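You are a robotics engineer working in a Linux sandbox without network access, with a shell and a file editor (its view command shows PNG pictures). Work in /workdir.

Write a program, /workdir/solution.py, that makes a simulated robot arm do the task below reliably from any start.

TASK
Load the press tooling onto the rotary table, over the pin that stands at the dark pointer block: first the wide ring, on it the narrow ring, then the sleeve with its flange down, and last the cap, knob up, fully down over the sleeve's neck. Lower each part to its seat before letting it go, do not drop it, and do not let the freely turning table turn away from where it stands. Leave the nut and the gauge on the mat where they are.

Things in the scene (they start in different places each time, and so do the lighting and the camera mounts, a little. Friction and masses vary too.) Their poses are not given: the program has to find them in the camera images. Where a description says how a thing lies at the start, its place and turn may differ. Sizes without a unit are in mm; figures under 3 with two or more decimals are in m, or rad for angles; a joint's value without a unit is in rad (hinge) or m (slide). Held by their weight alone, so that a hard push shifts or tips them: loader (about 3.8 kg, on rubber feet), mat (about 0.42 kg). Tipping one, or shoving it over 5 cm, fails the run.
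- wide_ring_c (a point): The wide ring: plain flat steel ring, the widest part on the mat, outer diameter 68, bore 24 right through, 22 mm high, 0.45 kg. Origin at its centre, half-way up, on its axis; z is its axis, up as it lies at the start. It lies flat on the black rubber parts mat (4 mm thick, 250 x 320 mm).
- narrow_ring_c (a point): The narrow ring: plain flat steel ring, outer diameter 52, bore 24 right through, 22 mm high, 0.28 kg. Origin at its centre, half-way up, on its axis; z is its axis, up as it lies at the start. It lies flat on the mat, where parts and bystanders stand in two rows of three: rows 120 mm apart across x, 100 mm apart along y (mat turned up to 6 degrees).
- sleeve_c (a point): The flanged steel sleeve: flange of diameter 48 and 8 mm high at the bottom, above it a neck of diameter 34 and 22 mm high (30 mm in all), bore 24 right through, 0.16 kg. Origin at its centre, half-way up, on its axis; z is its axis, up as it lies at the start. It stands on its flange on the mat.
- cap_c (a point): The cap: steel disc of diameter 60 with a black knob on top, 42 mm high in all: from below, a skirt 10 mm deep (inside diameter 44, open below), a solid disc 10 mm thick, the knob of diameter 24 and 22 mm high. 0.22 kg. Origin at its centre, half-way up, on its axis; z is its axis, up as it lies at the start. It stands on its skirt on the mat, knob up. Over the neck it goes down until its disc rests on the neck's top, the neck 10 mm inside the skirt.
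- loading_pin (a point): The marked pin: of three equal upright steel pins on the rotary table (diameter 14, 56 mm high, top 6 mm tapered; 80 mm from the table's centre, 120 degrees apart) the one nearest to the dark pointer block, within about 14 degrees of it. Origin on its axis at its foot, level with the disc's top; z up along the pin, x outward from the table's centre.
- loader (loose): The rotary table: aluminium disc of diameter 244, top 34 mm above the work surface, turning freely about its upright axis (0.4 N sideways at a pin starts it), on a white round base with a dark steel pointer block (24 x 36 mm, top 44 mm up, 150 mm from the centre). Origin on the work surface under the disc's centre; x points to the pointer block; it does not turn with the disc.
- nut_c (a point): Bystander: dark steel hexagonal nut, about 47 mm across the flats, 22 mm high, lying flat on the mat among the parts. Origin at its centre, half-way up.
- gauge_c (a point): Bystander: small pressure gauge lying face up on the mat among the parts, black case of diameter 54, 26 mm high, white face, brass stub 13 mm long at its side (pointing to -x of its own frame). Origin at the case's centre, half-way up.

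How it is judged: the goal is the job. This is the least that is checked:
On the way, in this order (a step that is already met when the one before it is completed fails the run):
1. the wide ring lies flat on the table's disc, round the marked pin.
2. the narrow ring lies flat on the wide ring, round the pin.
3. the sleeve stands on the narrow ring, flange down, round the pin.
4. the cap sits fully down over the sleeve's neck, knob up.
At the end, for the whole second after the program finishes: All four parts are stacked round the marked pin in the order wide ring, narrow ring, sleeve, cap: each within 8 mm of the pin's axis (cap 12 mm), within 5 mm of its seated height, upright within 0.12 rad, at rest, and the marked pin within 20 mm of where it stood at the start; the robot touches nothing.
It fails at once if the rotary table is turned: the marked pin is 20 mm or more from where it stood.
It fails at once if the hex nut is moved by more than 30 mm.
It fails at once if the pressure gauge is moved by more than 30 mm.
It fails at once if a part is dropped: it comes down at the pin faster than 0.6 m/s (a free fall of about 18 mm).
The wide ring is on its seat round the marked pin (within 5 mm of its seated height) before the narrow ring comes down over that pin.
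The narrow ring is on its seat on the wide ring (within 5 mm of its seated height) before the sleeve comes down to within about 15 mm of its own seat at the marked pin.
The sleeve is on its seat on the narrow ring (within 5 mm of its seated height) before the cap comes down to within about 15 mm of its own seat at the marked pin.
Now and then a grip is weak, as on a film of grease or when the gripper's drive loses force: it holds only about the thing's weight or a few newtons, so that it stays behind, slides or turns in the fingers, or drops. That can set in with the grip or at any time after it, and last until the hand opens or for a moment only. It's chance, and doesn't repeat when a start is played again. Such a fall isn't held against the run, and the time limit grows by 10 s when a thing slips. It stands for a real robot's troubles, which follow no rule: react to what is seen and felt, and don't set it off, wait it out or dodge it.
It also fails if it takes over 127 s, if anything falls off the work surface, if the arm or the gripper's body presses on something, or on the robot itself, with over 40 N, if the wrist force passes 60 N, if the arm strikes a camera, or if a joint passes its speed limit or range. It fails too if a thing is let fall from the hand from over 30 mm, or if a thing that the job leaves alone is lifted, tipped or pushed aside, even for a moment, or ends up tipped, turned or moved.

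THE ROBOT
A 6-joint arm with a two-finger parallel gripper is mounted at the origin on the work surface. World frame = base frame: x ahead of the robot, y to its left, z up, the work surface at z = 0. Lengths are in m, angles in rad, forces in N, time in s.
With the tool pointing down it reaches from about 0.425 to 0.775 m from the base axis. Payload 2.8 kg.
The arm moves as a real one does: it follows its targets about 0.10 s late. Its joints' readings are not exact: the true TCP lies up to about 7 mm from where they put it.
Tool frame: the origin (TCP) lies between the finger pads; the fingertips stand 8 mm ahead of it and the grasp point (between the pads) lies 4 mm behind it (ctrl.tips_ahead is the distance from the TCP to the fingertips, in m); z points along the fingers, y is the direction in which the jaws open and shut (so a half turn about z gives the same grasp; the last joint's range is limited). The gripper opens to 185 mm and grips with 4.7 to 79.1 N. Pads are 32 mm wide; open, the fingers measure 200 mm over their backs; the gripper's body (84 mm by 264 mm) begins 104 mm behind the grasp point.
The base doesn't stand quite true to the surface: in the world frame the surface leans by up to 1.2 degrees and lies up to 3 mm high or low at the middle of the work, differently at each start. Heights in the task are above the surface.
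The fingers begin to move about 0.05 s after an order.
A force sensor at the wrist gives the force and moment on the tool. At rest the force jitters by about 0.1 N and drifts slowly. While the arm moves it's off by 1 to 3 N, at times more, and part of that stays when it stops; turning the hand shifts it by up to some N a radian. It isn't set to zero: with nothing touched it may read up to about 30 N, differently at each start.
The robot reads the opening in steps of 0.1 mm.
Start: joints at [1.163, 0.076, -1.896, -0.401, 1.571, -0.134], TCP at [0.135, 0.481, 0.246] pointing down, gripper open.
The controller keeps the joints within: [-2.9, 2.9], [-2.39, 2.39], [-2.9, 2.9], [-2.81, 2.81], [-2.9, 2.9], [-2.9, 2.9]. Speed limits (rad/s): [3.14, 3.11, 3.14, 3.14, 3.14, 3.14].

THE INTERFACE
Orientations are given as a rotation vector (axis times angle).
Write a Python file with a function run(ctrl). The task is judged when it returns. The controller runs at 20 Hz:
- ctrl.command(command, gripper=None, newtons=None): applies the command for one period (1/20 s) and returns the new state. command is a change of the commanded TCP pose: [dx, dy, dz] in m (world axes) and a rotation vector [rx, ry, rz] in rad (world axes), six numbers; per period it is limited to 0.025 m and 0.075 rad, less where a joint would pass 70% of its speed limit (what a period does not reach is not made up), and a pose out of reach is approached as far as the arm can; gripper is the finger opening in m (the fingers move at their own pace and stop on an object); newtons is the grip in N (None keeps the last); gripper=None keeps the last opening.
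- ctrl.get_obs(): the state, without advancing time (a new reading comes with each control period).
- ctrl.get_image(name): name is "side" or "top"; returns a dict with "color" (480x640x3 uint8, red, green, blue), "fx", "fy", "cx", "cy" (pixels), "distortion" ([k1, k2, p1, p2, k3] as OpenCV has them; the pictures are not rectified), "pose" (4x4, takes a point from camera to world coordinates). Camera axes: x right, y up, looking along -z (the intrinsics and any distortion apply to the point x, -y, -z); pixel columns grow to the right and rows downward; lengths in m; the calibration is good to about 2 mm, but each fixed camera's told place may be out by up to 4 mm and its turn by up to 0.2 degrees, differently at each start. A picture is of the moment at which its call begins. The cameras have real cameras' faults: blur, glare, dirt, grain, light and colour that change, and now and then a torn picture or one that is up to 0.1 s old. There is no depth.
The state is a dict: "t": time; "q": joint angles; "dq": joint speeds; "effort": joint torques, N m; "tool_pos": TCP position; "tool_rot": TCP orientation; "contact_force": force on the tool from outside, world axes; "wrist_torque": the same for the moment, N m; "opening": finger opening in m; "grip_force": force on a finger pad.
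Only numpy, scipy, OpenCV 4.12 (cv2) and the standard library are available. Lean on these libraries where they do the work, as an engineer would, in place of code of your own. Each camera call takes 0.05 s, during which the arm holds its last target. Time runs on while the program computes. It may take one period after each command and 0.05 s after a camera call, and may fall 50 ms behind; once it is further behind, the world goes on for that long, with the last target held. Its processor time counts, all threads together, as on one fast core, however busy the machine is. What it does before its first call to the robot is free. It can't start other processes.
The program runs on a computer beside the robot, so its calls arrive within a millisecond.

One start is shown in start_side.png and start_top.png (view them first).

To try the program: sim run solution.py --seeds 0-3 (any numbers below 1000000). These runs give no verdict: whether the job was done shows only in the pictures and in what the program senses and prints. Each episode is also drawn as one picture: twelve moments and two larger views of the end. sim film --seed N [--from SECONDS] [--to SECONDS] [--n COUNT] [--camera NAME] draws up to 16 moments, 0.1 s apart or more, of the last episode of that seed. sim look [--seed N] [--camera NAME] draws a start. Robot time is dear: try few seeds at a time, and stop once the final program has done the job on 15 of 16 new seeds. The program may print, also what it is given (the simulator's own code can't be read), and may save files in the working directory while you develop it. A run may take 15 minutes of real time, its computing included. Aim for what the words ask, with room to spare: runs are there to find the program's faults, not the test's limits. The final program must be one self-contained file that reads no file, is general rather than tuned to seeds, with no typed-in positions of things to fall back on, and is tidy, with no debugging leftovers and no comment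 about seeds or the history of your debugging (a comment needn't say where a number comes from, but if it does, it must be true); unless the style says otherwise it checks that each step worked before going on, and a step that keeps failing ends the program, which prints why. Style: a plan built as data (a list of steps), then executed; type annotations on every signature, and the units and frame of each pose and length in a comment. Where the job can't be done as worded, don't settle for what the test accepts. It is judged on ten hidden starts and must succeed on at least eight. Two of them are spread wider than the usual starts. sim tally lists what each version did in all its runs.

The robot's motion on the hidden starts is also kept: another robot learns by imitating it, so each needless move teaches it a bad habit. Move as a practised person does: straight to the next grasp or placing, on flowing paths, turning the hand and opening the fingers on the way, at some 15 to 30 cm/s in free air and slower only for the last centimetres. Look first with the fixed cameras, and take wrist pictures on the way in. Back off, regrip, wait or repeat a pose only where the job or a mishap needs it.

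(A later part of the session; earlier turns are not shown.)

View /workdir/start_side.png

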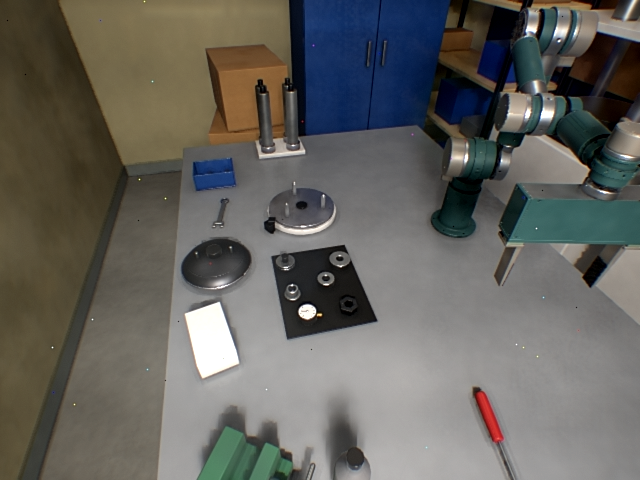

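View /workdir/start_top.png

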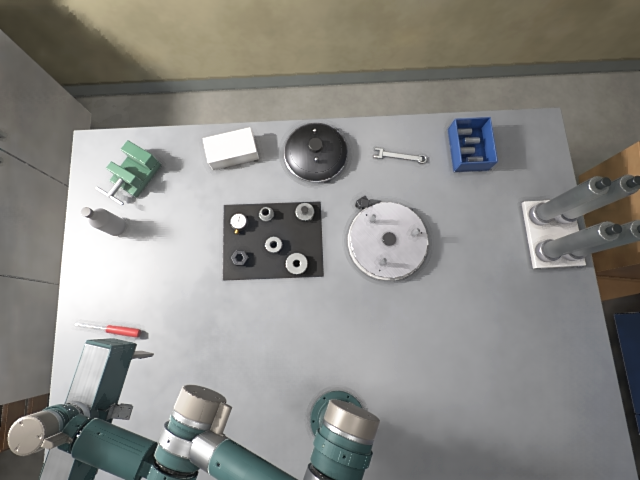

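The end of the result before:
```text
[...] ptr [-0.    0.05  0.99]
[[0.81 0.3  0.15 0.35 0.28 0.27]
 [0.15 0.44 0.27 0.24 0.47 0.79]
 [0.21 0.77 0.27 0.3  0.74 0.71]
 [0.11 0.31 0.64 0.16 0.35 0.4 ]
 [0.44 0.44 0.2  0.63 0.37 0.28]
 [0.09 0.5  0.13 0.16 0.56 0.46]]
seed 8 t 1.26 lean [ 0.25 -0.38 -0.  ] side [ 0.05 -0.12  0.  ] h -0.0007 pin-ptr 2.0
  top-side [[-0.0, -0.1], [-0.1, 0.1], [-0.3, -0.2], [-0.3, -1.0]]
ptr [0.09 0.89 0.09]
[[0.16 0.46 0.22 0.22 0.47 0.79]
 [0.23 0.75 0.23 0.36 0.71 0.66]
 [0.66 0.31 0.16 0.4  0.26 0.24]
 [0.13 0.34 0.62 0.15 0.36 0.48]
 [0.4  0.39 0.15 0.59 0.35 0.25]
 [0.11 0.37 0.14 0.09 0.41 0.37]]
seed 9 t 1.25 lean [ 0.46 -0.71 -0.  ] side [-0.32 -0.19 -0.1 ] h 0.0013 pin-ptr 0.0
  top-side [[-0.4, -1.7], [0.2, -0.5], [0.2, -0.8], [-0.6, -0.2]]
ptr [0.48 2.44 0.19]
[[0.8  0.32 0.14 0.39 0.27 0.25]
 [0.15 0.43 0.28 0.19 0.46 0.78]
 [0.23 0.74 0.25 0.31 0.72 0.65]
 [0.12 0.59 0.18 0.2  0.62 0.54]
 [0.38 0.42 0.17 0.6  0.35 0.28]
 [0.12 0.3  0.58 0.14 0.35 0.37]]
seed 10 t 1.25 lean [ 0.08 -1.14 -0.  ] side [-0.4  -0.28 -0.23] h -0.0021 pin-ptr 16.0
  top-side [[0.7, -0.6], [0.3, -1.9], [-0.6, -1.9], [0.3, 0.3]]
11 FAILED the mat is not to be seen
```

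View /workdir/pics/sc0.png

View /workdir/pics/sc1.png

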